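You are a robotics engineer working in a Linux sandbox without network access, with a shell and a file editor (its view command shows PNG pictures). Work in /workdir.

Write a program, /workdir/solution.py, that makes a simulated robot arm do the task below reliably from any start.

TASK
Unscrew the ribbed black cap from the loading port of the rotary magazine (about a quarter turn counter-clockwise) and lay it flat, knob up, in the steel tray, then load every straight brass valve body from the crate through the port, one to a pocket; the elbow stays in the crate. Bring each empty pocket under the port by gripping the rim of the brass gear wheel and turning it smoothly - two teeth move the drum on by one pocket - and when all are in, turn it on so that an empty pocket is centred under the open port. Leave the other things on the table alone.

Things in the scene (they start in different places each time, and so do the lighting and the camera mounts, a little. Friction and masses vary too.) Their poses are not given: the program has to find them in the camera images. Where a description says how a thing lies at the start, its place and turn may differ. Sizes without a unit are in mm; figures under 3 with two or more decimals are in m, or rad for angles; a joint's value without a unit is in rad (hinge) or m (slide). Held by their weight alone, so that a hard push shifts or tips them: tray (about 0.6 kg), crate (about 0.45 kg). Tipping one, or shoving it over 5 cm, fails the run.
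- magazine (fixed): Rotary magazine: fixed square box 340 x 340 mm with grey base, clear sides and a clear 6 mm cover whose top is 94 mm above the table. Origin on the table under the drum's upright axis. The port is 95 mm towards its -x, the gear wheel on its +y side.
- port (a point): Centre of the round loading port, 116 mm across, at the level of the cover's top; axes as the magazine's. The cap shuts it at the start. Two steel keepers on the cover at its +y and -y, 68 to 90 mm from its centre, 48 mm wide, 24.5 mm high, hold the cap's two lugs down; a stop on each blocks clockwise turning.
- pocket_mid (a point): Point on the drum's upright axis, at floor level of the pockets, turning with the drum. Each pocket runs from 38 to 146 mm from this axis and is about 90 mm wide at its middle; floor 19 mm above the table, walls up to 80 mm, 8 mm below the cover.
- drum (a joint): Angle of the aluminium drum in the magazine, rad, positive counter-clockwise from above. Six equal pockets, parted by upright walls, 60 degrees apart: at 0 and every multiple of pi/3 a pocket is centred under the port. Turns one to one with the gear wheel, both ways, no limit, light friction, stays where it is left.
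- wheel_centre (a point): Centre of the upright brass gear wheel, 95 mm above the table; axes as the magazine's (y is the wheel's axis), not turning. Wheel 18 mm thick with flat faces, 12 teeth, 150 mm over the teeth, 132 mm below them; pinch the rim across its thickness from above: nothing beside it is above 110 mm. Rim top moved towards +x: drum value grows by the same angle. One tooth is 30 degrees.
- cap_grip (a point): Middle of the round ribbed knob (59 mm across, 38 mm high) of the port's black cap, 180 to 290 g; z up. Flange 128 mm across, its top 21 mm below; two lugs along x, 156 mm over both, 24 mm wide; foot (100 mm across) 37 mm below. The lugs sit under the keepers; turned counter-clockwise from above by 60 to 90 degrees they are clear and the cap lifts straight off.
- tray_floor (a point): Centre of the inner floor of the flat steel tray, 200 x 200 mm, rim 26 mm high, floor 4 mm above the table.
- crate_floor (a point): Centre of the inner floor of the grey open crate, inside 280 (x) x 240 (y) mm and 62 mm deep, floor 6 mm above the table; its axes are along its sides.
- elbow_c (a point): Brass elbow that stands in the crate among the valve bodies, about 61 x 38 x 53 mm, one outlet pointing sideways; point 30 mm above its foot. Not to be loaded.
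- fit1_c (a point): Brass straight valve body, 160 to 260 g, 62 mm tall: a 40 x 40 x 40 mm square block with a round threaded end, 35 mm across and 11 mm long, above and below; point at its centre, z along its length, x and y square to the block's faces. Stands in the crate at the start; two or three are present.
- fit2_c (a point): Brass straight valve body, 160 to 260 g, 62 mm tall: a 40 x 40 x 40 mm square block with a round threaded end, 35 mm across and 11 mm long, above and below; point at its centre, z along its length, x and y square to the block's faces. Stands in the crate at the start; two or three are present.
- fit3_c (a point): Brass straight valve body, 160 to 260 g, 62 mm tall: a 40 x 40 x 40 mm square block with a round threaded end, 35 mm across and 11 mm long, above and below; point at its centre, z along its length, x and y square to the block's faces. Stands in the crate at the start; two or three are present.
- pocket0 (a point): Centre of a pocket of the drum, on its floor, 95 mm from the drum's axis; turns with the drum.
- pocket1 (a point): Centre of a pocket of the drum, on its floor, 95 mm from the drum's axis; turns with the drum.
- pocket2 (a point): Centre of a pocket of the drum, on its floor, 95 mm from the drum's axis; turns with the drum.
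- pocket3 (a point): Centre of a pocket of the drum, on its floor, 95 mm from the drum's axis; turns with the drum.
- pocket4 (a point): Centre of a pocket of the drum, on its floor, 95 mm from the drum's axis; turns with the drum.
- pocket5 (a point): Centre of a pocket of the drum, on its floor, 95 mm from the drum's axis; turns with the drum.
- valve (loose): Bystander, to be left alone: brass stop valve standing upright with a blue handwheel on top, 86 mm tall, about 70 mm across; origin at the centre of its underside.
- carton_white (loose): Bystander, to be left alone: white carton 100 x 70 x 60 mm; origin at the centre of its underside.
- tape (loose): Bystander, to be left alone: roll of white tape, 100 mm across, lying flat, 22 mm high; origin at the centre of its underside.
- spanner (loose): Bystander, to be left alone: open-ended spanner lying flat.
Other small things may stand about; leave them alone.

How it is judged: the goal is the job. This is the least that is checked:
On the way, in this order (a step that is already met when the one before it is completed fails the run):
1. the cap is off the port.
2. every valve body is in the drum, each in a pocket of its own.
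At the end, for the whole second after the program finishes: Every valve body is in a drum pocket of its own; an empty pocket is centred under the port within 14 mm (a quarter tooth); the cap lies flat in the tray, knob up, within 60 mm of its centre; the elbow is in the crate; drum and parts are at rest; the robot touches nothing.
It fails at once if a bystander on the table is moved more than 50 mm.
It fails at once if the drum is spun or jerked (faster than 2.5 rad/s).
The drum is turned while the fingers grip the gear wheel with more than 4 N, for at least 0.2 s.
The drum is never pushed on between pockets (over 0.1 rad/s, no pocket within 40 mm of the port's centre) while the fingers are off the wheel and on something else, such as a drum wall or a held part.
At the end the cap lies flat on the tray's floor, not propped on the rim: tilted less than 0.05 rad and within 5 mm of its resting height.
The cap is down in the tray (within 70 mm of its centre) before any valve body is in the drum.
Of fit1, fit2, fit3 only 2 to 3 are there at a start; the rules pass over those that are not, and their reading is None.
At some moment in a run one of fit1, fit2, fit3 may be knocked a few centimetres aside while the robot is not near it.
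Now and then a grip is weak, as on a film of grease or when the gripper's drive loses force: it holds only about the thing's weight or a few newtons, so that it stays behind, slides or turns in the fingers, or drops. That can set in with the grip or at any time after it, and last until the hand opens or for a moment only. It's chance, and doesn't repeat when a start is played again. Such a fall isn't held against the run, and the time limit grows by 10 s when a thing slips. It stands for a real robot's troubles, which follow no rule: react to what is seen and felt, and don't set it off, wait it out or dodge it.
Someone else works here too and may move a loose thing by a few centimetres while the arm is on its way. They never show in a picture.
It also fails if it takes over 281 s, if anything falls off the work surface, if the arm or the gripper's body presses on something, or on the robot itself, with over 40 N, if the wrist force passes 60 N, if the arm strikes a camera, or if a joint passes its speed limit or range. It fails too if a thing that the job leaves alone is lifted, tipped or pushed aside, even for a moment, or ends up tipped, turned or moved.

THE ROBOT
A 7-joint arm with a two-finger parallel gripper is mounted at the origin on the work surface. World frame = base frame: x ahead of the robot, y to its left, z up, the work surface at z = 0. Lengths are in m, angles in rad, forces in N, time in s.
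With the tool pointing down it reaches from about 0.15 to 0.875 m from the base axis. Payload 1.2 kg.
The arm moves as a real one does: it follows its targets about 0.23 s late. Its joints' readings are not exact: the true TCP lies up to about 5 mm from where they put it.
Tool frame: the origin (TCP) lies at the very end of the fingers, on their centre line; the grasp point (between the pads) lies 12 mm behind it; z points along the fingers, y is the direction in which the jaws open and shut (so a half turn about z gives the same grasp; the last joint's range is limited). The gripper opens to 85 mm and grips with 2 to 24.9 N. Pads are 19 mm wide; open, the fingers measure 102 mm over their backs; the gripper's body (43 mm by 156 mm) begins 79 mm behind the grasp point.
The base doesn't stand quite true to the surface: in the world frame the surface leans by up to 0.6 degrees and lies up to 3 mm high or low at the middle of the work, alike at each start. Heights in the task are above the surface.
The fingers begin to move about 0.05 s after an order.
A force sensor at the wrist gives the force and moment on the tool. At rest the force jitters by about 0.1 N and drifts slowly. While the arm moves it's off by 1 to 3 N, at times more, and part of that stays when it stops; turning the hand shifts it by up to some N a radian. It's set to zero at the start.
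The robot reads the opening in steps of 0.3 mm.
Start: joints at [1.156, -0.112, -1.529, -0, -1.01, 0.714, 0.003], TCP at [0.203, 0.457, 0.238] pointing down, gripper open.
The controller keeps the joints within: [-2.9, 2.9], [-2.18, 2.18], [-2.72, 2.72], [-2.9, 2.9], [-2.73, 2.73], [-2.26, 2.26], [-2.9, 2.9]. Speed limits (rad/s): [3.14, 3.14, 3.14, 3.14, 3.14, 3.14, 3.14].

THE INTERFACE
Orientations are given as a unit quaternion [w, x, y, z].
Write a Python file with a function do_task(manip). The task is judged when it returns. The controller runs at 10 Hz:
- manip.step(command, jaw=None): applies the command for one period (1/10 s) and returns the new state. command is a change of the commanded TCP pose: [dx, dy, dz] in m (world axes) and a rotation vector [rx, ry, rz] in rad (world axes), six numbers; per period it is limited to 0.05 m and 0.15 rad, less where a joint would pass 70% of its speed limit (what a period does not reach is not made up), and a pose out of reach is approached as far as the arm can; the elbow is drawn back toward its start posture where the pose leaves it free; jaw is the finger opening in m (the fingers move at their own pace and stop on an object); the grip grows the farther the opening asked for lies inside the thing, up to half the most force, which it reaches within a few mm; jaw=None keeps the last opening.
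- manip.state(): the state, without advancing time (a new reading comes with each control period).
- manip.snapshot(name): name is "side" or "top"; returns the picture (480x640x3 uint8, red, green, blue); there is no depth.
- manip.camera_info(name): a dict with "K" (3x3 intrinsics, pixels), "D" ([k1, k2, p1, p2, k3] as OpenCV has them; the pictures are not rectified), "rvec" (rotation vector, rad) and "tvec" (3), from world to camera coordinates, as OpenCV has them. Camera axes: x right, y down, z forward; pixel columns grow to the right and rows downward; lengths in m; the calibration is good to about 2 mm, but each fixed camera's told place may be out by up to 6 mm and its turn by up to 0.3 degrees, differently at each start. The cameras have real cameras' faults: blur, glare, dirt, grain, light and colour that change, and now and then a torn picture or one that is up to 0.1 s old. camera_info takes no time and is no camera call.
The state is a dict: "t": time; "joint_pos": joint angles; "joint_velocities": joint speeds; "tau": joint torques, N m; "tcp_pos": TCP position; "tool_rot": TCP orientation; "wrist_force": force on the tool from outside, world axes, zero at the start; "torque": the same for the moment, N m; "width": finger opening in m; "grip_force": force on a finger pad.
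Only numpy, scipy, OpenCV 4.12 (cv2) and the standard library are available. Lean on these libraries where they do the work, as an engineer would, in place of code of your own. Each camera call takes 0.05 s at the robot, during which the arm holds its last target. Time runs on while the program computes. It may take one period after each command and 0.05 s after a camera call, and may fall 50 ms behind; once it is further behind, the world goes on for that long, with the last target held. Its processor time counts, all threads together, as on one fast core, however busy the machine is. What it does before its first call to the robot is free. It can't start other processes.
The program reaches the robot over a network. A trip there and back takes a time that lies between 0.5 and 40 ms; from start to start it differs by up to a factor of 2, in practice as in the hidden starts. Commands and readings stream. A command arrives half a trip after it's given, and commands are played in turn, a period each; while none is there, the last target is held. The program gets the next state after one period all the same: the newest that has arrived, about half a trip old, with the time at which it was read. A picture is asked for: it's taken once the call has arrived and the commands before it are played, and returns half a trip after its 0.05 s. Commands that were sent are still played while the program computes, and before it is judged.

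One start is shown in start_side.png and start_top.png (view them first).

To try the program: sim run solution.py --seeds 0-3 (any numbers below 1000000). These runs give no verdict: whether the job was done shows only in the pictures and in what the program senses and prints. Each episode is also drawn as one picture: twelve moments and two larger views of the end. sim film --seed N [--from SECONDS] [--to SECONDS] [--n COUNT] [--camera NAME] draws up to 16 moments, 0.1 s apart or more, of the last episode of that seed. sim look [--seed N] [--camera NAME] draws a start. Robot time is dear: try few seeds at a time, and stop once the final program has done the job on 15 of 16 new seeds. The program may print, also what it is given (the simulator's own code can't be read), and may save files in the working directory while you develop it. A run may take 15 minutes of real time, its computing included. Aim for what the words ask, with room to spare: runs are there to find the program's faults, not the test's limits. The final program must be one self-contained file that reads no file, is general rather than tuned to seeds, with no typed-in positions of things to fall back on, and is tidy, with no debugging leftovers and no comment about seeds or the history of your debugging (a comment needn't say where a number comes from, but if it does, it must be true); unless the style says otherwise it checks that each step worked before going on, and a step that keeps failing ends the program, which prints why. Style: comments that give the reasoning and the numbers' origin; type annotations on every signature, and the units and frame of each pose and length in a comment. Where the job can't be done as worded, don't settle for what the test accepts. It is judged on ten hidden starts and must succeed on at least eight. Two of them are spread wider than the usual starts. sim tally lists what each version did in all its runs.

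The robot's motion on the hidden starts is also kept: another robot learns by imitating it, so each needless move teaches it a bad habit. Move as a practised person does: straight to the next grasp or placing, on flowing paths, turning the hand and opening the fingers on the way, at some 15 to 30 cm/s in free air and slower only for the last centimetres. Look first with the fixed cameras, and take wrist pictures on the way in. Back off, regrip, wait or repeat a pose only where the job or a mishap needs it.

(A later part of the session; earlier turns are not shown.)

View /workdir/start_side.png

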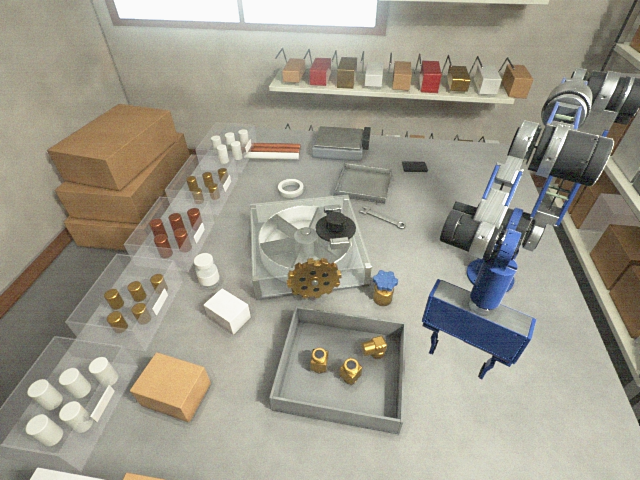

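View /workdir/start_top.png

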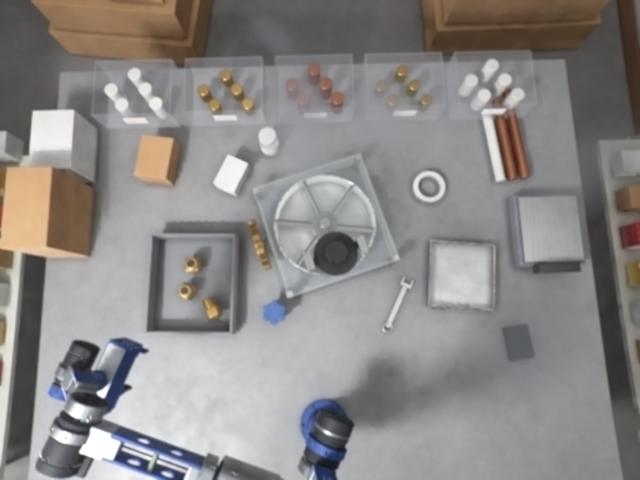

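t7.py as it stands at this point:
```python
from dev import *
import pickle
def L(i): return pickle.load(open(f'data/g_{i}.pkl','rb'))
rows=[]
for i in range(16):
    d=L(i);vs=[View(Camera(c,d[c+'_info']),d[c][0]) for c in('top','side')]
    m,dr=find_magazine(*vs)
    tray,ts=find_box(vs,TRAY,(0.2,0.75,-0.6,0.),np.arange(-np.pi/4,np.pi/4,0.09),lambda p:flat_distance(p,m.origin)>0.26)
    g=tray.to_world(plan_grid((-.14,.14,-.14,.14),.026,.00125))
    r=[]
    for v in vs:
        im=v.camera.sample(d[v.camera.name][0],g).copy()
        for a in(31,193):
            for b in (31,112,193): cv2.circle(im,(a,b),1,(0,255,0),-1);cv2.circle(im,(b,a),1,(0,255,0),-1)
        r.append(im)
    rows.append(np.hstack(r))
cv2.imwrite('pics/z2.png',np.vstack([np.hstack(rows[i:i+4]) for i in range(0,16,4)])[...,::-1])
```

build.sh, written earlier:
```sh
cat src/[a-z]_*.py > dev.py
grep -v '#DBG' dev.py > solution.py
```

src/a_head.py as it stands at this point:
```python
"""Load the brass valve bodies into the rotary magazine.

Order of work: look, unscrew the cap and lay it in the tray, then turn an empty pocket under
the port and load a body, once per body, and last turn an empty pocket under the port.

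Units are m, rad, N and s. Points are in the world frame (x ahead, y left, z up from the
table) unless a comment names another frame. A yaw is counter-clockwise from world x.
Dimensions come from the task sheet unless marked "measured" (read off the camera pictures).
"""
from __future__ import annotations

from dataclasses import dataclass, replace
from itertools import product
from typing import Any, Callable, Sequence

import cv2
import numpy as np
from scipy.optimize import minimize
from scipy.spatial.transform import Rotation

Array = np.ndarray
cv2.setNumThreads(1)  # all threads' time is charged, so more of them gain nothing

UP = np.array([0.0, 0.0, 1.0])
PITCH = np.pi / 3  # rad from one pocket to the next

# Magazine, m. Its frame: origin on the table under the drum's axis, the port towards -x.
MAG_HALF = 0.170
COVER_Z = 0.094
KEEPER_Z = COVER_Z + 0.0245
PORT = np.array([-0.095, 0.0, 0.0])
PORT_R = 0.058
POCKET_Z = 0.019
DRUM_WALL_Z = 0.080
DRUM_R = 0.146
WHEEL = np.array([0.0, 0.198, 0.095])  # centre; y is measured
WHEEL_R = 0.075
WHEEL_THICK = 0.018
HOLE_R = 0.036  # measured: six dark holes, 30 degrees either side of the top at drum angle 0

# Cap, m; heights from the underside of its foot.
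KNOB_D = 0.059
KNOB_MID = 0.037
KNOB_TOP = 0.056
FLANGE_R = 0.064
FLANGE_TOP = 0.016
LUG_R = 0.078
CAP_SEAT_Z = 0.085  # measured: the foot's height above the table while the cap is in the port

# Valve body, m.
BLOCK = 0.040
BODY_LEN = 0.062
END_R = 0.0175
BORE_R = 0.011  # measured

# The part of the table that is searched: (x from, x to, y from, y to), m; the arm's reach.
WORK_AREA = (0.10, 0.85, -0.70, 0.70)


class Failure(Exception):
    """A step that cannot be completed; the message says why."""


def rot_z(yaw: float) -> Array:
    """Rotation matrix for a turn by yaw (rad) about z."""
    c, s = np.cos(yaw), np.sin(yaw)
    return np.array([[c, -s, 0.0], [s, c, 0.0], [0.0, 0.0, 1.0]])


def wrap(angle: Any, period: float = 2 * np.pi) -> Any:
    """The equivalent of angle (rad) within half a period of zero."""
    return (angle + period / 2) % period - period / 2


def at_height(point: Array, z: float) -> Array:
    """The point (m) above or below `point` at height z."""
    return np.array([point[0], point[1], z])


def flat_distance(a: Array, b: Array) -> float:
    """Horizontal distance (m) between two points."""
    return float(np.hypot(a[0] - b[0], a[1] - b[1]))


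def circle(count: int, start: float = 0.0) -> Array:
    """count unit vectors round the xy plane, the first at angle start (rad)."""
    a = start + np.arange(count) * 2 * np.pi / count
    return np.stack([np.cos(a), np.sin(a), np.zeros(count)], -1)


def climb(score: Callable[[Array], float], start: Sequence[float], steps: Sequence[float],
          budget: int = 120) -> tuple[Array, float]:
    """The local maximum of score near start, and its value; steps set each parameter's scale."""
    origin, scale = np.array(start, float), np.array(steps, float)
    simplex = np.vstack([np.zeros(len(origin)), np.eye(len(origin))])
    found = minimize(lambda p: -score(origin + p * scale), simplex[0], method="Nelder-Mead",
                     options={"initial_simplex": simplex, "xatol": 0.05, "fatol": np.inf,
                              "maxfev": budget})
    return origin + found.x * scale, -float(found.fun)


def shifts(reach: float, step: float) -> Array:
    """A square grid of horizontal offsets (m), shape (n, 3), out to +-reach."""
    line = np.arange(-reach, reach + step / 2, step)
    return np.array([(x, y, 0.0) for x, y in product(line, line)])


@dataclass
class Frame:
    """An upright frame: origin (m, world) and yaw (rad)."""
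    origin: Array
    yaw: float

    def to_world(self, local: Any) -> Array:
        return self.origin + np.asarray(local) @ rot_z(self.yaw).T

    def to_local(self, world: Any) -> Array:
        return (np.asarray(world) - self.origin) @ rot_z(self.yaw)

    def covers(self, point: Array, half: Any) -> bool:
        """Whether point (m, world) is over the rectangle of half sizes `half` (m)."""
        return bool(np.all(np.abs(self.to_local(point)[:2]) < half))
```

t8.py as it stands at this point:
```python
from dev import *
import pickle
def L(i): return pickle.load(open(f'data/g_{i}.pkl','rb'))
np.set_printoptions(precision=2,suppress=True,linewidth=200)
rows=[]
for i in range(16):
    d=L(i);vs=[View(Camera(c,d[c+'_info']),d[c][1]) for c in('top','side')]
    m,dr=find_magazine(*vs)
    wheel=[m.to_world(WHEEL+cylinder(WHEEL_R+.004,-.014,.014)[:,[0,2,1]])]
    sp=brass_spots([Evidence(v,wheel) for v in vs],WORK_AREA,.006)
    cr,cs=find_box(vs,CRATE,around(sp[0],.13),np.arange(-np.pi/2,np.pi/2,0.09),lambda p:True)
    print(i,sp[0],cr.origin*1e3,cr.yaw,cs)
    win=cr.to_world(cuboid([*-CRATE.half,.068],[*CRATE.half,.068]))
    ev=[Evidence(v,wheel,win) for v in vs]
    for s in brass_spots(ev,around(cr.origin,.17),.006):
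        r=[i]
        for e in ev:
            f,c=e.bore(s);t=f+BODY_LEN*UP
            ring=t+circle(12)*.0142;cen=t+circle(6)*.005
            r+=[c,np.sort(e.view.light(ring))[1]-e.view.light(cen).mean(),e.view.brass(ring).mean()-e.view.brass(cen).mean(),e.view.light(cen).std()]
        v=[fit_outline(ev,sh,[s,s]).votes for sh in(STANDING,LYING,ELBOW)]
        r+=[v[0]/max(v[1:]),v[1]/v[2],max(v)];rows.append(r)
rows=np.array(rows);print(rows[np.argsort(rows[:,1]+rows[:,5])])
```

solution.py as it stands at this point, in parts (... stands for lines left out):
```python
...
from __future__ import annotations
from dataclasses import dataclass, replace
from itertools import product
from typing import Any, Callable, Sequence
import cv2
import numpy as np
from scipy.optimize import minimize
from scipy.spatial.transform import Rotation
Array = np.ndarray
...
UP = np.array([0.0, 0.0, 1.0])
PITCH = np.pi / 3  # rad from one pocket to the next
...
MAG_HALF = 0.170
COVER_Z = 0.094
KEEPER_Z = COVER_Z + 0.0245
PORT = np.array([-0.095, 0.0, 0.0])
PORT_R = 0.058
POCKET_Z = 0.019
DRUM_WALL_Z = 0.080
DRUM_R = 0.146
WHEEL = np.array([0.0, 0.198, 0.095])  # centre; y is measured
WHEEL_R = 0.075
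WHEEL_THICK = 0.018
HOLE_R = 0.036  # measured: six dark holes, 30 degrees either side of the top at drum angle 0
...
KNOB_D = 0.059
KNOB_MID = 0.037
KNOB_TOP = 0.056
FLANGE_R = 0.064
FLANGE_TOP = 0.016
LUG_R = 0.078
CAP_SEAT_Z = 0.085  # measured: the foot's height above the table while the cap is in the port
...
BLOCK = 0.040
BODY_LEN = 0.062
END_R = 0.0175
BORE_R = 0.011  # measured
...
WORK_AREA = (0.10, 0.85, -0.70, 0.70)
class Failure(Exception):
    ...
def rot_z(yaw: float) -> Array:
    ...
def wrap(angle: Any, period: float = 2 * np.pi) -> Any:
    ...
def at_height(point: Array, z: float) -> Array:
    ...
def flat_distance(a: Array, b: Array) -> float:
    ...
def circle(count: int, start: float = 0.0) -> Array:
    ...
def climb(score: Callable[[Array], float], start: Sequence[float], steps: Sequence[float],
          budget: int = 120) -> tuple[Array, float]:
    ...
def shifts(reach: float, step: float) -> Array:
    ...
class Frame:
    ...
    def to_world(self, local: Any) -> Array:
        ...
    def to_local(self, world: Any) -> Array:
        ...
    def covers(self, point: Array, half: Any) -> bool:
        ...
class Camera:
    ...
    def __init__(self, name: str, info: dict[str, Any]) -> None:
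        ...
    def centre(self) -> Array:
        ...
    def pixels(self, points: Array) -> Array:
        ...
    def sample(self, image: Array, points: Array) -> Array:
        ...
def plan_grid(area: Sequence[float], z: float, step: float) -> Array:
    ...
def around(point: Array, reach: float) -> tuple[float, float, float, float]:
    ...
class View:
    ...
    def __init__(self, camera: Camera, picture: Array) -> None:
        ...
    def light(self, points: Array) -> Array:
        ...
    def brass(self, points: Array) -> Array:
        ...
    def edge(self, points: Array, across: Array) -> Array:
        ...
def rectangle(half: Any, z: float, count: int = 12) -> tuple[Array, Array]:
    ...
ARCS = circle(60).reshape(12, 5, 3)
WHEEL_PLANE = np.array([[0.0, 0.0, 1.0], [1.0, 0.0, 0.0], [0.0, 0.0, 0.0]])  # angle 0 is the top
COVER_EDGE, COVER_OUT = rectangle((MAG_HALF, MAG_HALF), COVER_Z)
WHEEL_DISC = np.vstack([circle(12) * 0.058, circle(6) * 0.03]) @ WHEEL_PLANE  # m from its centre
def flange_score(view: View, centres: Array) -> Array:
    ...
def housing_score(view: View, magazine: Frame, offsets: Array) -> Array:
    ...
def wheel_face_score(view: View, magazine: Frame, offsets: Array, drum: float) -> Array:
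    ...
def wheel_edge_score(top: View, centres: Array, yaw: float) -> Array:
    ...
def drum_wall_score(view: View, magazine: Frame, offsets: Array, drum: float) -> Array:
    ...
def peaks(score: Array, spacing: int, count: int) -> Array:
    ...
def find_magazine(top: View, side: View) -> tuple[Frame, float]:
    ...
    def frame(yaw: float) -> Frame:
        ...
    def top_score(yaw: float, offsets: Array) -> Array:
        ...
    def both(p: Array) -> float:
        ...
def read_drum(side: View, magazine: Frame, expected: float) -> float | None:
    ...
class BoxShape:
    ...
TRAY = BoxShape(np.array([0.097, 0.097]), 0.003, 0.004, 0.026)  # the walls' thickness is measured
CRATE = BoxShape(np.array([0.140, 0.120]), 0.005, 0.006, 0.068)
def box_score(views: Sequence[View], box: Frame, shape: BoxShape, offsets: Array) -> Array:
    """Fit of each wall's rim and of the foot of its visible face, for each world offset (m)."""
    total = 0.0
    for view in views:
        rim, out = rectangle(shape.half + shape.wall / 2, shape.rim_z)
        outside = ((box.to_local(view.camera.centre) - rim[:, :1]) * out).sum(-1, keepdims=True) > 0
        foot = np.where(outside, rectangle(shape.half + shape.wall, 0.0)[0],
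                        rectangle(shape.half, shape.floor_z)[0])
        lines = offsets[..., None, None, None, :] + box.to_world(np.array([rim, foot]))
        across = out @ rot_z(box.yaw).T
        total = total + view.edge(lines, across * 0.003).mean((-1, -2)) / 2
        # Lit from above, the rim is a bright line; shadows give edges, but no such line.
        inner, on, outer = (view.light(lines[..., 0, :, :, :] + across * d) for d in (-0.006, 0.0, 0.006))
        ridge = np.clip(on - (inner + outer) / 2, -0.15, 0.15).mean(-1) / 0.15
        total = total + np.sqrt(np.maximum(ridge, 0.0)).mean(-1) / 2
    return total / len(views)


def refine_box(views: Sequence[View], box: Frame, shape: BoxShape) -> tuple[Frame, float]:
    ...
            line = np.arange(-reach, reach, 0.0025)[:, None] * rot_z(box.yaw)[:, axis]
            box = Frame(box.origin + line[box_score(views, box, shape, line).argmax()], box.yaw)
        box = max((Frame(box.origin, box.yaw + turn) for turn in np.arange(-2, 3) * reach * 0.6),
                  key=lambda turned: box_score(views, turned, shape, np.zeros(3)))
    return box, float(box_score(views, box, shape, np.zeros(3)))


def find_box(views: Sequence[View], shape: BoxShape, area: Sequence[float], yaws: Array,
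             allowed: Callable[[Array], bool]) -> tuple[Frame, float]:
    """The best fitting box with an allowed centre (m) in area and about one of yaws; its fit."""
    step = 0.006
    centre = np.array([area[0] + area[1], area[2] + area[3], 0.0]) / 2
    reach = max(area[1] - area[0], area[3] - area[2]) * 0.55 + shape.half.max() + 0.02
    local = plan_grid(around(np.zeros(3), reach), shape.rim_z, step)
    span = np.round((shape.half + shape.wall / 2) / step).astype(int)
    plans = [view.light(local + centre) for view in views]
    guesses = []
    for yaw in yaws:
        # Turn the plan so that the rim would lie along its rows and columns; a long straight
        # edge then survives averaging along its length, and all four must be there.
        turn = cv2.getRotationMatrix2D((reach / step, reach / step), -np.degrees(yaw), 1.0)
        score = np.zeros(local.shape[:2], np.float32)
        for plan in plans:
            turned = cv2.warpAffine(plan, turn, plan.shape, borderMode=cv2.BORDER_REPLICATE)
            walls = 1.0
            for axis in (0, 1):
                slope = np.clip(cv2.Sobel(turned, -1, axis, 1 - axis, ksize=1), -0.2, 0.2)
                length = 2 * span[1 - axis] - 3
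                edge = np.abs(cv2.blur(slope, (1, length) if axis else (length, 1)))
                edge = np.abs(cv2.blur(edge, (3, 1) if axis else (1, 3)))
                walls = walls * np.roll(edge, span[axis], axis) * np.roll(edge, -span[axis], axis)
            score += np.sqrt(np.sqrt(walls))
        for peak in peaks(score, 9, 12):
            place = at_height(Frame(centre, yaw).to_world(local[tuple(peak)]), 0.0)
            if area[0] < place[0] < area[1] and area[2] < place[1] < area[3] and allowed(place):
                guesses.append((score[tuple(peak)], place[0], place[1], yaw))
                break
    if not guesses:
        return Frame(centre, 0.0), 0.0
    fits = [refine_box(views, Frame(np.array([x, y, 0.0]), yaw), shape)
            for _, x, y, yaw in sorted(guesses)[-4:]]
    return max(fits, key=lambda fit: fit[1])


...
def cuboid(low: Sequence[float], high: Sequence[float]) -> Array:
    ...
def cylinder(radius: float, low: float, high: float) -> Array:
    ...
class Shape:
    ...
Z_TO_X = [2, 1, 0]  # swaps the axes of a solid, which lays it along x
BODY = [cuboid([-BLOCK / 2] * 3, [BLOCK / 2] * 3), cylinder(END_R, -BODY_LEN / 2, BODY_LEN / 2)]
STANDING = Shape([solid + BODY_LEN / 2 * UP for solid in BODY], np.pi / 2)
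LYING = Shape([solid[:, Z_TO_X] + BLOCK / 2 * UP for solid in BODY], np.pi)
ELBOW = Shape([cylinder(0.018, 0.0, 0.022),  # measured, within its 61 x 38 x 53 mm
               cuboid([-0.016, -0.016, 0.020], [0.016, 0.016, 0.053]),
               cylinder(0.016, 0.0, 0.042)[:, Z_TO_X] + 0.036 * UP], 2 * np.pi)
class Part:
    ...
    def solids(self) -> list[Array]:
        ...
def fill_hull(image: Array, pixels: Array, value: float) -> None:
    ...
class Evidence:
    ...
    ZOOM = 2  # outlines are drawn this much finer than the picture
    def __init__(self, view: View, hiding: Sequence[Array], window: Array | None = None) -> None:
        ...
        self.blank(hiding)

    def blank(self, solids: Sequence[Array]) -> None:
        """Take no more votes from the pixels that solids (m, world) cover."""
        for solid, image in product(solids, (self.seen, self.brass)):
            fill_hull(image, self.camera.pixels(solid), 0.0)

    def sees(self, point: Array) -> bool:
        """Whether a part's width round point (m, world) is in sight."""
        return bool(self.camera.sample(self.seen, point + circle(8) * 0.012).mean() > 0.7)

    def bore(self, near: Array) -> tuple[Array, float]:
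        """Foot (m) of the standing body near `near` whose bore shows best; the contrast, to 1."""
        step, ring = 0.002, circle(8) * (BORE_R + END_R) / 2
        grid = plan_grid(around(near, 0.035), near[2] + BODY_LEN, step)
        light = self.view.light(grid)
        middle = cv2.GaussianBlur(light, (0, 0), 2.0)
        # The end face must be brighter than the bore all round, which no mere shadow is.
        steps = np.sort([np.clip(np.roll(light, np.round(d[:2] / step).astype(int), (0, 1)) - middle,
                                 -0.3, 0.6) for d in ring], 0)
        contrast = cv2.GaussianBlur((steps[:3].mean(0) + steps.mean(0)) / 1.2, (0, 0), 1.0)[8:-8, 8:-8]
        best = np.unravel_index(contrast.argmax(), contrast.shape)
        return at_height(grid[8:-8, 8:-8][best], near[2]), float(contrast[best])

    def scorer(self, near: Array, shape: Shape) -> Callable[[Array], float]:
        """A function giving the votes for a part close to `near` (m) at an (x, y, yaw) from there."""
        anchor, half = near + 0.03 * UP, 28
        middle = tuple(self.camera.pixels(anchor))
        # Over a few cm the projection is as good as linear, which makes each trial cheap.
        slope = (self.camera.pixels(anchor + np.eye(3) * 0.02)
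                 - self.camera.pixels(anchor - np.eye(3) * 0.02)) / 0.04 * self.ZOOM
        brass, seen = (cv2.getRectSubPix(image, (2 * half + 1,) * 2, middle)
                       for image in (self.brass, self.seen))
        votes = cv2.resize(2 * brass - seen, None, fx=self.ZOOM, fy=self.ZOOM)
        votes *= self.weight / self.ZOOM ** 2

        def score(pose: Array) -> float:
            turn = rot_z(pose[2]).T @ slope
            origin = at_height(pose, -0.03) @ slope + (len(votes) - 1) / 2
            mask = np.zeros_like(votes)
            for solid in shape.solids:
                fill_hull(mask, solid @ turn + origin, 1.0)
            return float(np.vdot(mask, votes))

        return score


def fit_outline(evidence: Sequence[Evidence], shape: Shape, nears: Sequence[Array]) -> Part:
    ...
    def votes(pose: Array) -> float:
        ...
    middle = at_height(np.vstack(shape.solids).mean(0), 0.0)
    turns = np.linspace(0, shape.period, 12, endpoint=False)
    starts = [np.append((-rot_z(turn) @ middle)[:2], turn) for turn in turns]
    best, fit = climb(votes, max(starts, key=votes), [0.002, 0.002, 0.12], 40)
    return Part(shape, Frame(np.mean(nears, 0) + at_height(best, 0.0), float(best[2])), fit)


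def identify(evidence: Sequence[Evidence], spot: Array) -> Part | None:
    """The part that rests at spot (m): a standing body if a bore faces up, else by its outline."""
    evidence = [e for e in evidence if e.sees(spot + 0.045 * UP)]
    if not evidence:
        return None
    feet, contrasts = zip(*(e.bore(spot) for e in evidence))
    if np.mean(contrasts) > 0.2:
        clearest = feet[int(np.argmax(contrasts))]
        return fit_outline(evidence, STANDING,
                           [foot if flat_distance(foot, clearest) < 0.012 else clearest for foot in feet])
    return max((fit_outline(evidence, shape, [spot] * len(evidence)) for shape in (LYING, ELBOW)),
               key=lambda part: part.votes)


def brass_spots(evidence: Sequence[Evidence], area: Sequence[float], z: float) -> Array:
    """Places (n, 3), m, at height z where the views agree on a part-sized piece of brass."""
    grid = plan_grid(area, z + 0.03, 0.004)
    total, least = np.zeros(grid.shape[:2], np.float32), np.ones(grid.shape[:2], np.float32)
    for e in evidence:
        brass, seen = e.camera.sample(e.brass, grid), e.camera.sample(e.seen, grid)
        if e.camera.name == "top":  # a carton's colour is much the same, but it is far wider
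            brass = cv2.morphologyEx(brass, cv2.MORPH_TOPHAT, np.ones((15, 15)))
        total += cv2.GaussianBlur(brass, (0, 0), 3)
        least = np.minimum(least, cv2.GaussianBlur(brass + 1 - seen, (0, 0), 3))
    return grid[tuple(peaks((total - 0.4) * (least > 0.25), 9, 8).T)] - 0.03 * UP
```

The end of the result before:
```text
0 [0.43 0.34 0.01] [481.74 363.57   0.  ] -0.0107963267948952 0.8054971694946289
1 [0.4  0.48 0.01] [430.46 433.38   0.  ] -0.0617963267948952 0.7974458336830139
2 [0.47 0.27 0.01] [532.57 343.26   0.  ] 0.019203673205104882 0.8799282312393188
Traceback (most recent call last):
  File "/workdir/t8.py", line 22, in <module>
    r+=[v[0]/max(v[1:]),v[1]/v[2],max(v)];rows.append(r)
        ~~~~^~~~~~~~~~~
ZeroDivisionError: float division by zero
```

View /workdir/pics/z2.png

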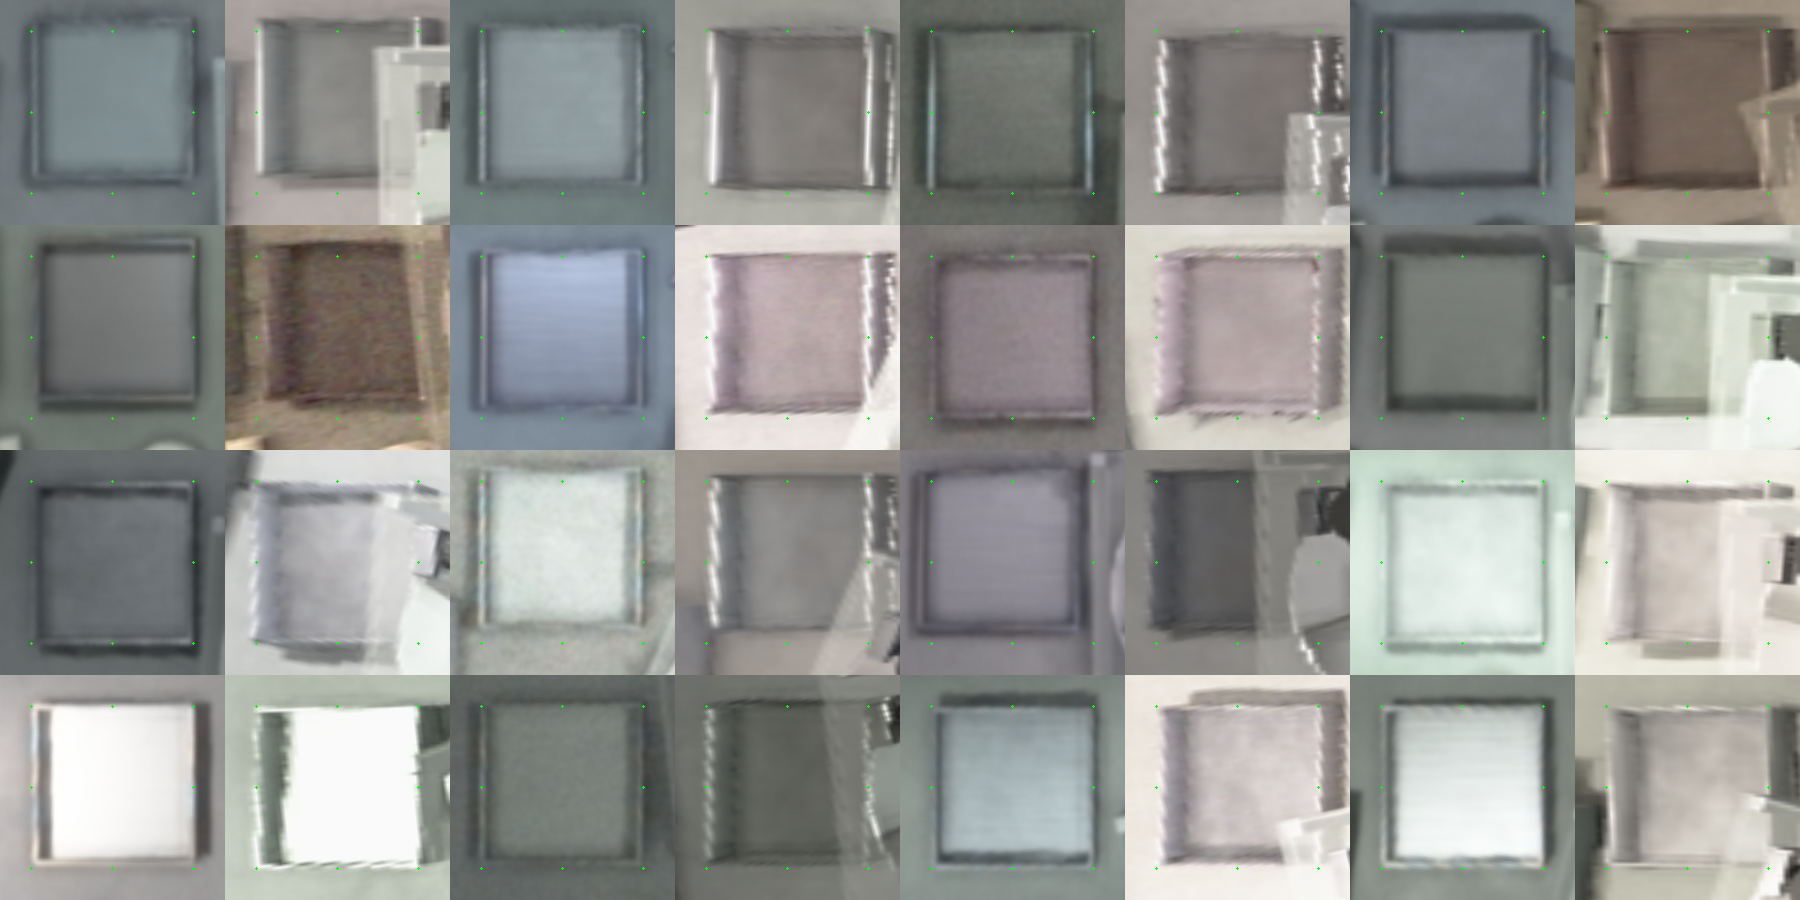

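```bash
cd /workdir; python3 - <<'E'
p='src/b_vision.py';s=open(p).read()
a=s.index("        lines = offsets[..., None, None, None, :] + box");b=s.index("def find_box")
s=s[:a]+'''        lines = np.array([rim - out * 0.003, rim + out * 0.003, foot])  # a rim has two edges
        edges = view.edge(offsets[..., None, None, None, :] + box.to_world(lines),
                          out @ rot_z(box.yaw).T * 0.003)
        total = total + edges.mean((-1, -2))
    return total / len(views)


def refine_box(views: Sequence[View], box: Frame, shape: BoxShape) -> tuple[Frame, float]:
    """The box's frame, searched for within 5 cm of `box`, and its fit (0 to 1)."""
    # Each pair of walls answers only to a shift across it, so two line searches cover the plane.
    # Rim, foot and shadow make a bunch of parallel edges; smoothing finds the bunch's middle.
    for reach in (0.06, 0.03):
        for axis in (0, 1):
            line = np.arange(-reach, reach, 0.003)[:, None] * rot_z(box.yaw)[:, axis]
            smooth = gaussian_filter1d(box_score(views, box, shape, line), 2.0, mode="nearest")
            box = Frame(box.origin + line[smooth.argmax()], box.yaw)
        box = max((Frame(box.origin, box.yaw + turn) for turn in np.arange(-2, 3) * reach / 2),
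                  key=lambda turned: box_score(views, turned, shape, np.zeros(3)))
    return box, float(box_score(views, box, shape, np.zeros(3)))


'''+s[b:]
open(p,'w').write(s)
p='src/a_head.py';s=open(p).read()
s=s.replace("from scipy.optimize","from scipy.ndimage import gaussian_filter1d\nfrom scipy.optimize");open(p,'w').write(s)
E
sh build.sh; python3 t7.py; sed -i 's|v\[0\]/max(v\[1:\]),v\[1\]/v\[2\]|v[0]/max(1,*v[1:]),v[1]/max(1,v[2])|' t8.py; python3 t8.py
```

View /workdir/pics/z2.png

```text
0 [0.43 0.34 0.01] [484.18 363.9    0.  ] -0.0107963267948952 0.7684310674667358
1 [0.4  0.48 0.01] [448.75 429.49   0.  ] -0.040796326794895116 0.7536711692810059
2 [0.47 0.27 0.01] [527.6  339.52   0.  ] 0.0192036732051048 0.7704693675041199
3 [0.42 0.28 0.01] [403.81 327.73   0.  ] 0.06420367320510496 0.7932724952697754
4 [0.51 0.29 0.01] [595.56 279.49   0.  ] -0.0107963267948952 0.6558315753936768
5 [0.53 0.35 0.01] [482.64 389.41   0.  ] 0.0492036732051048 0.677165150642395
6 [0.5  0.46 0.01] [414.31 406.92   0.  ] 0.03420367320510488 0.7151331305503845
7 [0.45 0.41 0.01] [420.31 371.35   0.  ] 0.0192036732051048 0.778206467628479
8 [0.49 0.39 0.01] [513.62 358.12   0.  ] -0.010796326794895117 0.7359054088592529
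9 [0.53 0.21 0.01] [490.   236.85   0.  ] 0.0342036732051048 0.6726589202880859
10 [0.54 0.32 0.01] [506.92 300.55   0.  ] 0.06420367320510488 0.7146111726760864
11 [0.43 0.3  0.01] [403.56 332.64   0.  ] 0.04920367320510488 0.6179799437522888
12 [0.42 0.5  0.01] [469.28 447.03   0.  ] 0.0042036732051048825 0.7351630330085754
13 [0.38 0.24 0.01] [447.63 307.13   0.  ] -0.0107963267948952 0.737805962562561
14 [0.42 0.3  0.01] [497.94 317.57   0.  ] 0.0042036732051048825 0.751090407371521
15 [0.36 0.28 0.01] [385.02 341.11   0.  ] 0.06420367320510488 0.8046879768371582
[[ 12.     0.04  -0.03   0.04   0.01   0.1   -0.03  -0.2    0.01   2.28   0.86  73.38]
 [  7.     0.11   0.    -0.09   0.03   0.1    0.08   0.04   0.07   0.9    0.9  457.05]
 [ 10.     0.17  -0.    -0.22   0.04   0.05  -0.1   -0.22   0.02   0.78   0.88 422.04]
 [  7.     0.13  -0.04   0.     0.03   0.12  -0.    -0.29   0.02   0.68   1.44 133.12]
 [  5.     0.11   0.04  -0.07   0.03   0.14   0.01  -0.37   0.08   0.76   0.84 458.65]
 [ 11.     0.09   0.02  -0.03   0.01   0.19   0.06  -0.21   0.09   0.86   0.82 358.96]
 [  1.     0.12  -0.11  -0.16   0.09   0.17   0.11  -0.02   0.07   0.81   0.81 590.3 ]
 [  0.     0.15   0.05  -0.12   0.04   0.14   0.09  -0.09   0.09   0.77   0.8  419.39]
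 [  8.     0.2    0.05  -0.14   0.03   0.1   -0.13  -0.24   0.08   0.86   0.8  440.88]
 [ 14.     0.21   0.02  -0.04   0.02   0.12   0.01   0.28   0.03   0.96   0.92 142.11]
 [  4.     0.08   0.    -0.02   0.02   0.25   0.09   0.1    0.11  -0.31   0.     5.  ]
 [  6.     0.13  -0.    -0.17   0.04   0.2    0.05   0.02   0.09   0.73   0.82 521.3 ]
 [  2.     0.06  -0.08  -0.11   0.04   0.29   0.13   0.12   0.07   0.8    0.8  376.4 ]
 [ 12.     0.15  -0.03  -0.16   0.03   0.22  -0.03  -0.34   0.15   0.84   0.88 500.55]
 [  3.     0.12  -0.07  -0.14   0.08   0.3    0.1   -0.2    0.1    0.77   0.86 515.74]
 [ 15.     0.19   0.11  -0.18   0.03   0.26   0.14  -0.16   0.1    0.84   0.84 377.5 ]
 [  4.     0.14   0.05  -0.11   0.01   0.31   0.09  -0.16   0.09   0.9    0.9  381.45]
 [  2.     0.25   0.02  -0.44   0.06   0.25   0.02  -0.05   0.07   0.12   3.35   3.35]
 [ 13.     0.26   0.08  -0.13   0.05   0.27   0.05  -0.32   0.09   0.87   0.84 392.47]
 [  9.     0.17  -0.04  -0.06   0.03   0.37   0.19   0.02   0.05   0.84   0.86 317.5 ]
 [ 14.     0.49   0.33  -0.05   0.04   0.08  -0.05  -0.47   0.03   1.98   0.3   92.19]
 [ 11.     0.28   0.18   0.01   0.01   0.39   0.26   0.99   0.     1.17   0.97 268.06]
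 [ 11.     0.26   0.17   0.04   0.01   0.42   0.3    0.98   0.     1.22   0.96 279.46]
 [  2.     0.5    0.28  -0.18   0.08   0.2    0.01  -0.25   0.06   0.     0.     0.  ]
 [ 11.     0.28   0.18   0.02   0.01   0.45   0.36   0.99   0.02   1.32   0.96 286.88]
 [  0.     0.38   0.25  -0.02   0.02   0.37   0.3    0.99   0.01   1.13   0.91 265.76]
 [  0.     0.36   0.25  -0.03   0.02   0.39   0.31   0.96   0.01   1.33   0.88 272.75]
 [  0.     0.4    0.26  -0.06   0.02   0.36   0.27   0.97   0.01   1.36   0.9  283.46]
 [  3.     0.42   0.29  -0.01   0.05   0.36   0.28   0.99   0.01   1.08   1.03 341.78]
 [  1.     0.4    0.29  -0.     0.04   0.47   0.36   0.97   0.02   1.21   0.93 335.14]
 [ 14.     0.55   0.37  -0.07   0.02   0.37   0.28   0.63   0.02   1.41   0.87 214.9 ]
 [  9.     0.37   0.27  -0.03   0.03   0.57   0.44   0.95   0.02   0.99   0.94 219.03]
 [  5.     0.46   0.34  -0.     0.04   0.5    0.38   0.77   0.02   1.27   0.95 292.95]
 [ 13.     0.35   0.24  -0.     0.01   0.62   0.45   0.98   0.02   1.18   1.02 331.51]
 [ 14.     0.53   0.38  -0.05   0.03   0.44   0.33   0.81   0.01   1.23   0.94 269.78]
 [ 13.     0.33   0.25  -0.02   0.04   0.68   0.52   1.     0.     1.15   0.95 309.39]
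 [  3.     0.51   0.35  -0.02   0.05   0.54   0.37   0.94   0.02   1.15   0.96 321.02]
 [ 10.     0.59   0.39  -0.07   0.03   0.47   0.33   0.99   0.01   1.05   1.02 296.05]
 [ 10.     0.67   0.46  -0.06   0.02   0.39   0.31   1.     0.01   1.13   0.98 302.5 ]
 [ 13.     0.35   0.26  -0.     0.02   0.71   0.55   0.97   0.01   1.13   0.94 301.76]
 [  1.     0.49   0.35  -0.01   0.02   0.58   0.44   0.97   0.01   1.18   0.92 323.51]
 [ 15.     0.47   0.31  -0.04   0.03   0.64   0.55   0.87   0.02   1.11   1.03 348.09]
 [  9.     0.51   0.34  -0.08   0.02   0.6    0.45   0.94   0.02   1.15   0.95 265.28]
 [ 15.     0.5    0.33  -0.07   0.04   0.63   0.53   0.93   0.01   1.15   1.02 334.12]
 [  1.     0.52   0.36  -0.04   0.03   0.61   0.5    0.99   0.01   1.34   0.9  356.36]
 [ 12.     0.66   0.46  -0.07   0.04   0.48   0.41   0.91   0.02   1.09   1.05 355.83]
 [  6.     0.6    0.42  -0.08   0.02   0.55   0.44   0.87   0.01   1.31   0.94 318.84]
 [  5.     0.47   0.33  -0.     0.01   0.7    0.53   0.89   0.02   1.19   0.96 297.99]
 [  4.     0.52   0.36  -0.06   0.04   0.65   0.51   0.9    0.02   1.03   1.02 312.5 ]
 [  7.     0.57   0.39  -0.06   0.02   0.62   0.47   0.91   0.01   1.15   0.99 330.33]
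 [  2.     0.32   0.26  -0.11   0.01   0.86   0.69   0.97   0.01   1.12   0.96 345.12]
 [  4.     0.57   0.4   -0.06   0.01   0.65   0.5    0.77   0.03   1.09   1.02 361.11]
 [ 12.     0.68   0.49  -0.07   0.03   0.55   0.42   0.99   0.01   1.26   1.01 363.37]
 [  6.     0.66   0.46  -0.14   0.05   0.57   0.45   0.99   0.01   1.45   0.96 336.66]
 [  2.     0.36   0.26  -0.06   0.02   0.88   0.73   0.97   0.01   1.2    0.97 343.97]
 [  7.     0.6    0.42  -0.07   0.03   0.64   0.5    0.95   0.01   1.11   0.88 329.54]
 [  7.     0.65   0.47  -0.08   0.01   0.64   0.52   0.94   0.01   1.2    1.04 348.79]
 [  8.     0.65   0.44  -0.1    0.05   0.67   0.53   0.98   0.01   1.3    0.92 296.33]
 [  8.     0.67   0.46  -0.08   0.02   0.68   0.54   0.98   0.01   1.16   0.98 318.36]
 [  2.     0.63   0.44  -0.17   0.03   0.86   0.68   0.97   0.01   1.19   1.01 339.58]]
```

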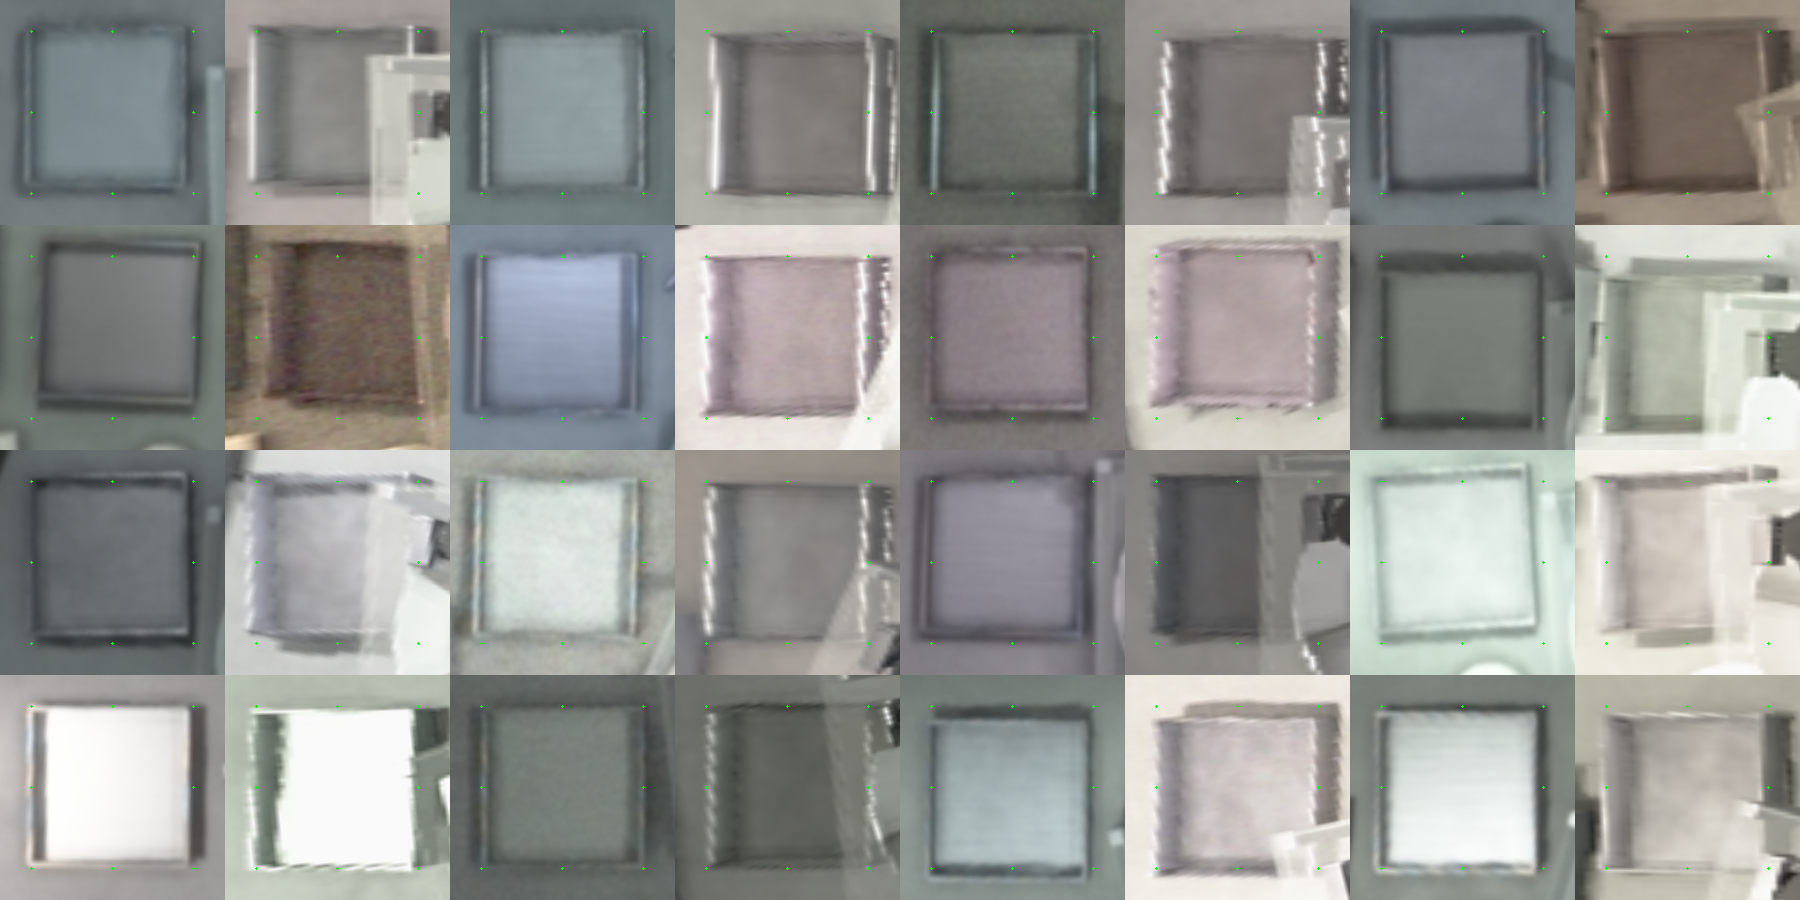

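```bash
cd /workdir; python3 - <<'E'
p='src/b_vision.py';s=open(p).read()
# strict ridge on top of the edges
s=s.replace('''        edges = view.edge(offsets[..., None, None, None, :] + box.to_world(lines),
                          out @ rot_z(box.yaw).T * 0.003)
        total = total + edges.mean((-1, -2))
''','''        lines, across = offsets[..., None, None, None, :] + box.to_world(lines), out @ rot_z(box.yaw).T
        total = total + view.edge(lines, across * 0.003).mean((-1, -2))
        # Lit from above, the rim is a thin bright line; its shadow has edges, but no such line.
        inner, on, outer = (view.light(lines[..., 0, :, :, :] + across * d) for d in (-0.003, 0.003, 0.009))
        ridge = np.minimum((on - inner).mean(-1), (on - outer).mean(-1))
        total = total + np.sqrt(np.clip(ridge / 0.1, 0.0, 1.0)).mean(-1) / 2
''').replace("line), 2.0, mode","line), 1.3, mode")
a=s.index("        contrast = cv2.GaussianBlur((steps");b=s.index("    def scorer")
s=s[:a]+'''        contrast = cv2.GaussianBlur((steps[:3].mean(0) + steps.mean(0)) / 1.2, (0, 0), 1.0)[8:-8, 8:-8]
        best = np.unravel_index(contrast.argmax(), contrast.shape)
        mouth = grid[8:-8, 8:-8][best]
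        # The divisors lie between what bodies and elbows scored in trial pictures.
        if self.camera.name == "top":
            return at_height(mouth, near[2]), float(contrast[best]) / 0.32
        hole = self.view.brass(mouth + ring).mean() - self.view.brass(mouth + ring * 0.35).mean()
        return at_height(mouth, near[2]), float(contrast[best] + hole) / 0.75

'''+s[b:]
s=s.replace("whose bore shows best; the contrast, to 1.","and how plain its bore is: over 1 if there is one.").replace('''"""Foot (m) of the standing body near `near` and''','''"""Foot (m) of a body standing near `near`, and''')
a=s.index("def identify");b=s.index("def brass_spots")
s=s[:a]+'''def identify(evidence: Sequence[Evidence], spot: Array) -> Part | None:
    """The part that rests at spot (m): a standing body if a bore faces up, else by its outline."""
    evidence = [e for e in evidence if e.sees(spot + 0.045 * UP)]
    if not evidence:
        return None
    feet, bores = zip(*(e.bore(spot) for e in evidence))
    identify.c = bores  #DBG
    if max(bores) > 1.0:
        plainest = feet[int(np.argmax(bores))]
        part = fit_outline(evidence, STANDING,
                           [foot if flat_distance(foot, plainest) < 0.012 else plainest for foot in feet])
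        return part if part.votes > 0 else None
    part = max((fit_outline(evidence, shape, [spot] * len(evidence)) for shape in (LYING, ELBOW)),
               key=lambda part: part.votes)
    return part if part.votes > 100 else None  # a part in plain view gets 300 to 600


'''+s[b:]
s+='''def find_parts(evidence: Sequence[Evidence], area: Sequence[float], z: float,
               allowed: Callable[[Array], bool]) -> list[Part]:
    """The brass parts that rest at height z (m) on allowed places in area. Uses the evidence up."""
    parts: list[Part] = []
    for spot in brass_spots(evidence, area, z):
        if allowed(spot) and all(flat_distance(spot, p.frame.origin) > 0.03 for p in parts):
            part = identify(evidence, spot)
            if part is not None:
                parts.append(part)
                for e in evidence:
                    e.brass_used(part.solids())
    return parts


'''
s=s.replace("    def sees(self",'''    def brass_used(self, solids: Sequence[Array]) -> None:
        """Stop the brass of a part that has been found (solids, m) from voting for another."""
        for solid in solids:
            fill_hull(self.brass, self.camera.pixels(solid), 0.4)

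    def sees(self''')
open(p,'w').write(s)
E
cat > src/c_arm.py <<'E'
# --------------------------------------------------------------------------- the arm

DT = 0.1  # s per command
CRUISE = 0.28  # m/s in free air
CREEP = 0.05  # m/s where something may be touched
ACCEL = 0.7  # m/s^2, along and across the path
TURN_RATE = 1.2  # rad/s; the controller allows 1.5
OPEN = 0.085  # m
FINGER_LEN = 0.091  # m from the TCP to the gripper's body


@dataclass
class Pose:
    """A TCP pose: position (m, world) and orientation (tool to world)."""
    pos: Array
    rot: Rotation


def pointing_down(yaw: float) -> Rotation:
    """The tool pointing down with its x axis at yaw (rad); the jaws shut square to that."""
    return Rotation.from_euler("xz", [np.pi, yaw])


def smoothstep(x: Any) -> Any:
    """Eases from 0 to 1 as x goes from 0 to 1."""
    x = np.clip(x, 0.0, 1.0)
    return x * x * (3 - 2 * x)


def arch(start: Array, start_dir: Array, end: Array, end_dir: Array, lift: float) -> Array:
    """Points (m) of a Bezier arch that leaves along start_dir and arrives against end_dir.

    Its handles reach `lift` (m) above the higher end.
    """
    z = max(start[2], end[2]) + lift
    handles = [p + d * (z - p[2]) / d[2] for p, d in ((start, start_dir), (end, end_dir))]
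    s = np.linspace(0.0, 1.0, 80)[:, None]
    return ((1 - s) ** 3 * start + 3 * s * (1 - s) ** 2 * handles[0]
            + 3 * s * s * (1 - s) * handles[1] + s ** 3 * end)


def line(start: Array, end: Array) -> Array:
    """Points (m) about 2 mm apart from start to end."""
    return np.linspace(start, end, int(np.linalg.norm(end - start) / 0.002) + 2)


def schedule(leave: Array, fly: Array, arrive: Array, rots: tuple[Rotation, Rotation],
             creep: tuple[float, float]) -> list[Pose]:
    """One pose per period along three joined runs of points (m); the hand turns along `fly`.

    creep gives the lengths (m) at the start and the end that are taken slowly.
    """
    points = np.vstack([leave[:-1], fly, arrive[1:]])
    flying = np.zeros(len(points), bool)
    flying[len(leave) - 1:len(leave) - 1 + len(fly)] = True
    keep = np.append(True, np.linalg.norm(np.diff(points, axis=0), axis=1) > 1e-6)
    points, flying = points[keep], flying[keep]
    if len(points) < 3:
        return [Pose(points[-1], rots[1])]
    ds = np.linalg.norm(np.diff(points, axis=0), axis=1)
    s = np.append(0.0, np.cumsum(ds))
    heading = np.diff(points, axis=0) / ds[:, None]
    bend = np.pad(np.linalg.norm(np.diff(heading, axis=0), axis=1) / ((ds[1:] + ds[:-1]) / 2), 1)
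    turn = (rots[1] * rots[0].inv()).as_rotvec()
    span = max(np.ptp(s[flying]), 1e-6) if flying.any() else 1e-6
    limit = np.clip(np.sqrt(ACCEL / np.maximum(bend, 1e-6)), CREEP, CRUISE)
    # The eased turn peaks at 1.5 times its mean rate.
    limit[flying] = np.minimum(limit[flying], TURN_RATE * span / (1.5 * np.linalg.norm(turn) + 1e-6))
    slow = (s < creep[0]) | (s > s[-1] - creep[1])
    limit[slow] = np.minimum(limit[slow], CREEP)
    limit[[0, -1]] = 0.0
    # The fastest speeds that keep within every limit and can reach it in time.
    speed = np.sqrt((limit ** 2 + 2 * ACCEL * np.abs(s[:, None] - s)).min(1))
    t = np.append(0.0, np.cumsum(2 * ds / (speed[1:] + speed[:-1])))
    ticks = np.linspace(0.0, t[-1], int(np.ceil(t[-1] / DT)) + 1)[1:]
    places = np.stack([np.interp(ticks, t, axis) for axis in points.T], -1)
    begin, end = t[flying][[0, -1]] if flying.sum() > 1 else (0.0, t[-1])
    turned = Rotation.from_rotvec(smoothstep((ticks - begin) / (end - begin))[:, None] * turn) * rots[0]
    return [Pose(place, turned[i]) for i, place in enumerate(places)]


class Arm:
    """Keeps the commanded pose, which the controller only takes as changes, and the last state."""

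    def __init__(self, manip: Any) -> None:
        self.manip = manip
        self.state = manip.state()
        self.target = self.pose
        self.log = []  #DBG
        self.tag = ""  #DBG

    @property
    def pose(self) -> Pose:
        """The TCP's pose as the joints read it."""
        return Pose(np.array(self.state["tcp_pos"]),
                    Rotation.from_quat(self.state["tool_rot"], scalar_first=True))

    @property
    def yaw(self) -> float:
        """The commanded yaw (rad) of the tool's x axis."""
        x, y, _ = self.target.rot.apply([0.0, 1.0, 0.0])
        return float(np.arctan2(x, -y))

    @property
    def force(self) -> Array:
        """The force on the tool (N, world), with the sensor's offset still in it."""
        return np.array(self.state["wrist_force"])

    @property
    def width(self) -> float:
        """The finger opening (m)."""
        return float(self.state["width"])

    def step(self, pose: Pose, jaw: float | None = None) -> None:
        """Command pose, and an opening (m) if given, for one period."""
        turn = (pose.rot * self.target.rot.inv()).as_rotvec()
        self.state = self.manip.step(np.concatenate([pose.pos - self.target.pos, turn]), jaw)
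        self.target = pose
        self.log.append((self.tag, pose.pos.copy(), pose.rot.as_quat(), jaw, self.state))  #DBG

    def hold(self, periods: int, jaw: float | None = None) -> None:
        for _ in range(periods):
            self.step(self.target, jaw)

    def follow(self, poses: Sequence[Pose], jaw: float | None = None) -> None:
        for pose in poses:
            self.step(pose, jaw)


E
cat > src/d_job.py <<'E'
def do_task(manip):
    import pickle,os
    arm=Arm(manip);pics=[]
    cams=[Camera(n,manip.camera_info(n)) for n in('top','side')]
    def look(tag):
        ims=[manip.snapshot(c.name) for c in cams];pics.append((tag,arm.state,ims));return [View(c,i) for c,i in zip(cams,ims)]
    def go(pos,rot,lift=.03,ex=.04,en=.04,jaw=None,tag=''):
        arm.tag=tag;a=arm.target;da=-a.rot.apply(UP);db=-rot.apply(UP)
        p0=a.pos+da*ex;p1=pos+db*en
        arm.follow(schedule(line(a.pos,p0),arch(p0,da,p1,db,lift),line(p1,pos),(a.rot,rot),(0.005,0.015)),jaw)
    try:
        vs=look('start');m,dr=find_magazine(*vs);print('t',manip.state()['t'])
        wheel=[m.to_world(WHEEL+cylinder(WHEEL_R+.004,-.014,.014)[:,[0,2,1]])]
        sp=brass_spots([Evidence(v,wheel) for v in vs],WORK_AREA,.006)
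        cr,cs=find_box(vs,CRATE,around(sp[0],.13),np.arange(-np.pi/2,np.pi/2,0.09),lambda p:True)
        tray,ts=find_box(vs,TRAY,(0.2,0.75,-0.6,0.6),np.arange(-np.pi/4,np.pi/4,0.09),lambda p:flat_distance(p,m.origin)>0.26 and flat_distance(p,cr.origin)>.2)
        win=cr.to_world(cuboid([*-CRATE.half,.068],[*CRATE.half,.068]))
        parts=find_parts([Evidence(v,wheel,win) for v in vs],around(cr.origin,.17),.006,lambda p:True)
        arm.hold(1);print('t',manip.state()['t'],m,dr,tray,parts)
        port=m.to_world(PORT);y=np.pi-.7
        go(port+UP*(CAP_SEAT_Z+.026),pointing_down(y),ex=0,tag='tocap');arm.hold(5);look('cap')
        arm.tag='gripcap';arm.hold(10,0.04)
        arm.tag='turncap';p=arm.target.pos
        arm.follow([Pose(p,pointing_down(y+1.4*smoothstep(k/20))) for k in range(1,21)]);arm.hold(4);look('turned')
        go(tray.origin+UP*(.004+.026+.012),pointing_down(y+1.4-.7),ex=.05,en=.06,tag='totray');arm.hold(3)
        arm.tag='touch';f0=arm.force[2]
        for k in range(22):
            arm.step(Pose(arm.target.pos-UP*.001,arm.target.rot))
            if arm.force[2]-f0>7:break
        arm.hold(4);look('tray');arm.hold(6,OPEN)
        def wp(a):
            r=Rotation.from_rotvec(rot_z(m.yaw)[:,1]*a)
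            return Pose(m.to_world(WHEEL)+r.apply(UP*.046),r*pointing_down(m.yaw+np.pi))
        for a0,d in ((-.2+dr/2,-dr),(-.7,PITCH)):
            w=wp(a0);go(w.pos,w.rot,ex=.05,en=.05,jaw=None if arm.width>.06 and 0 else .06,tag='towheel',lift=.06);arm.hold(4)
            arm.tag='gripwheel';arm.hold(10,0.0);arm.tag='turnwheel'
            arm.follow([wp(a0+d*smoothstep(k/18)) for k in range(1,19)]);arm.hold(4);vs=look('wheel');print('drum',read_drum(vs[1],m,0),read_drum.fit)
            arm.hold(6,.06)
            if d==PITCH:break
            b=[p for p in parts if p.shape is STANDING][0];y=np.pi+wrap(b.frame.yaw-np.pi,np.pi/2)
            go(b.frame.origin+UP*.022,pointing_down(y),ex=.04,en=.07,jaw=.068,tag='tobody');arm.hold(4);look('body')
            arm.tag='gripbody';arm.hold(8,.02)
            go(m.to_world(PORT-[.004,0,0])+UP*(POCKET_Z+.022+.01),pointing_down(m.yaw+np.pi),ex=.1,en=.11,lift=.07,tag='toport');arm.hold(3)
            arm.tag='touch';f0=arm.force[2]
            for k in range(20):
                arm.step(Pose(arm.target.pos-UP*.001,arm.target.rot))
                if arm.force[2]-f0>6:break
            arm.hold(3);arm.hold(5,.05);look('placed');arm.tag='out'
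            arm.follow(schedule(line(arm.target.pos,arm.target.pos+UP*.03),line(arm.target.pos+UP*.03,arm.target.pos+UP*.04),line(arm.target.pos+UP*.04,arm.target.pos+UP*.06),(arm.target.rot,)*2,(0,0)))
    finally:
        pickle.dump((arm.log,pics),open('logs/%d.pkl'%len(os.listdir('logs')),'wb'))
E
mkdir -p logs; sh build.sh; python3 t7.py; sim run dev.py --seeds 0
cat > pl.py <<'E'
import pickle,sys,numpy as np
from scipy.spatial.transform import Rotation as R
np.set_printoptions(precision=1,suppress=True,linewidth=220,floatmode='fixed')
log=pickle.load(open(f'logs/{sys.argv[1]}.pkl','rb'))[0]
t0,t1=float(sys.argv[2]),float(sys.argv[3]);st=int(sys.argv[4]) if len(sys.argv)>4 else 1
for tag,p,q,j,s in log[::st]:
    if t0<=s['t']<=t1:
        e=(R.from_quat(s['tool_rot'],scalar_first=True)*R.from_quat(q).inv()).magnitude()
        print('%.2f %s'%(s['t'],tag),(p*1e3).round().astype(int),(s['tcp_pos']-p)*1e3,'%.1f'%np.degrees(e),'F',s['wrist_force'],'w%.1f g%.1f'%(s['width']*1e3,s['grip_force']),'Tz%.2f'%s['torque'][2])
E
python3 pl.py 0 0 22
```

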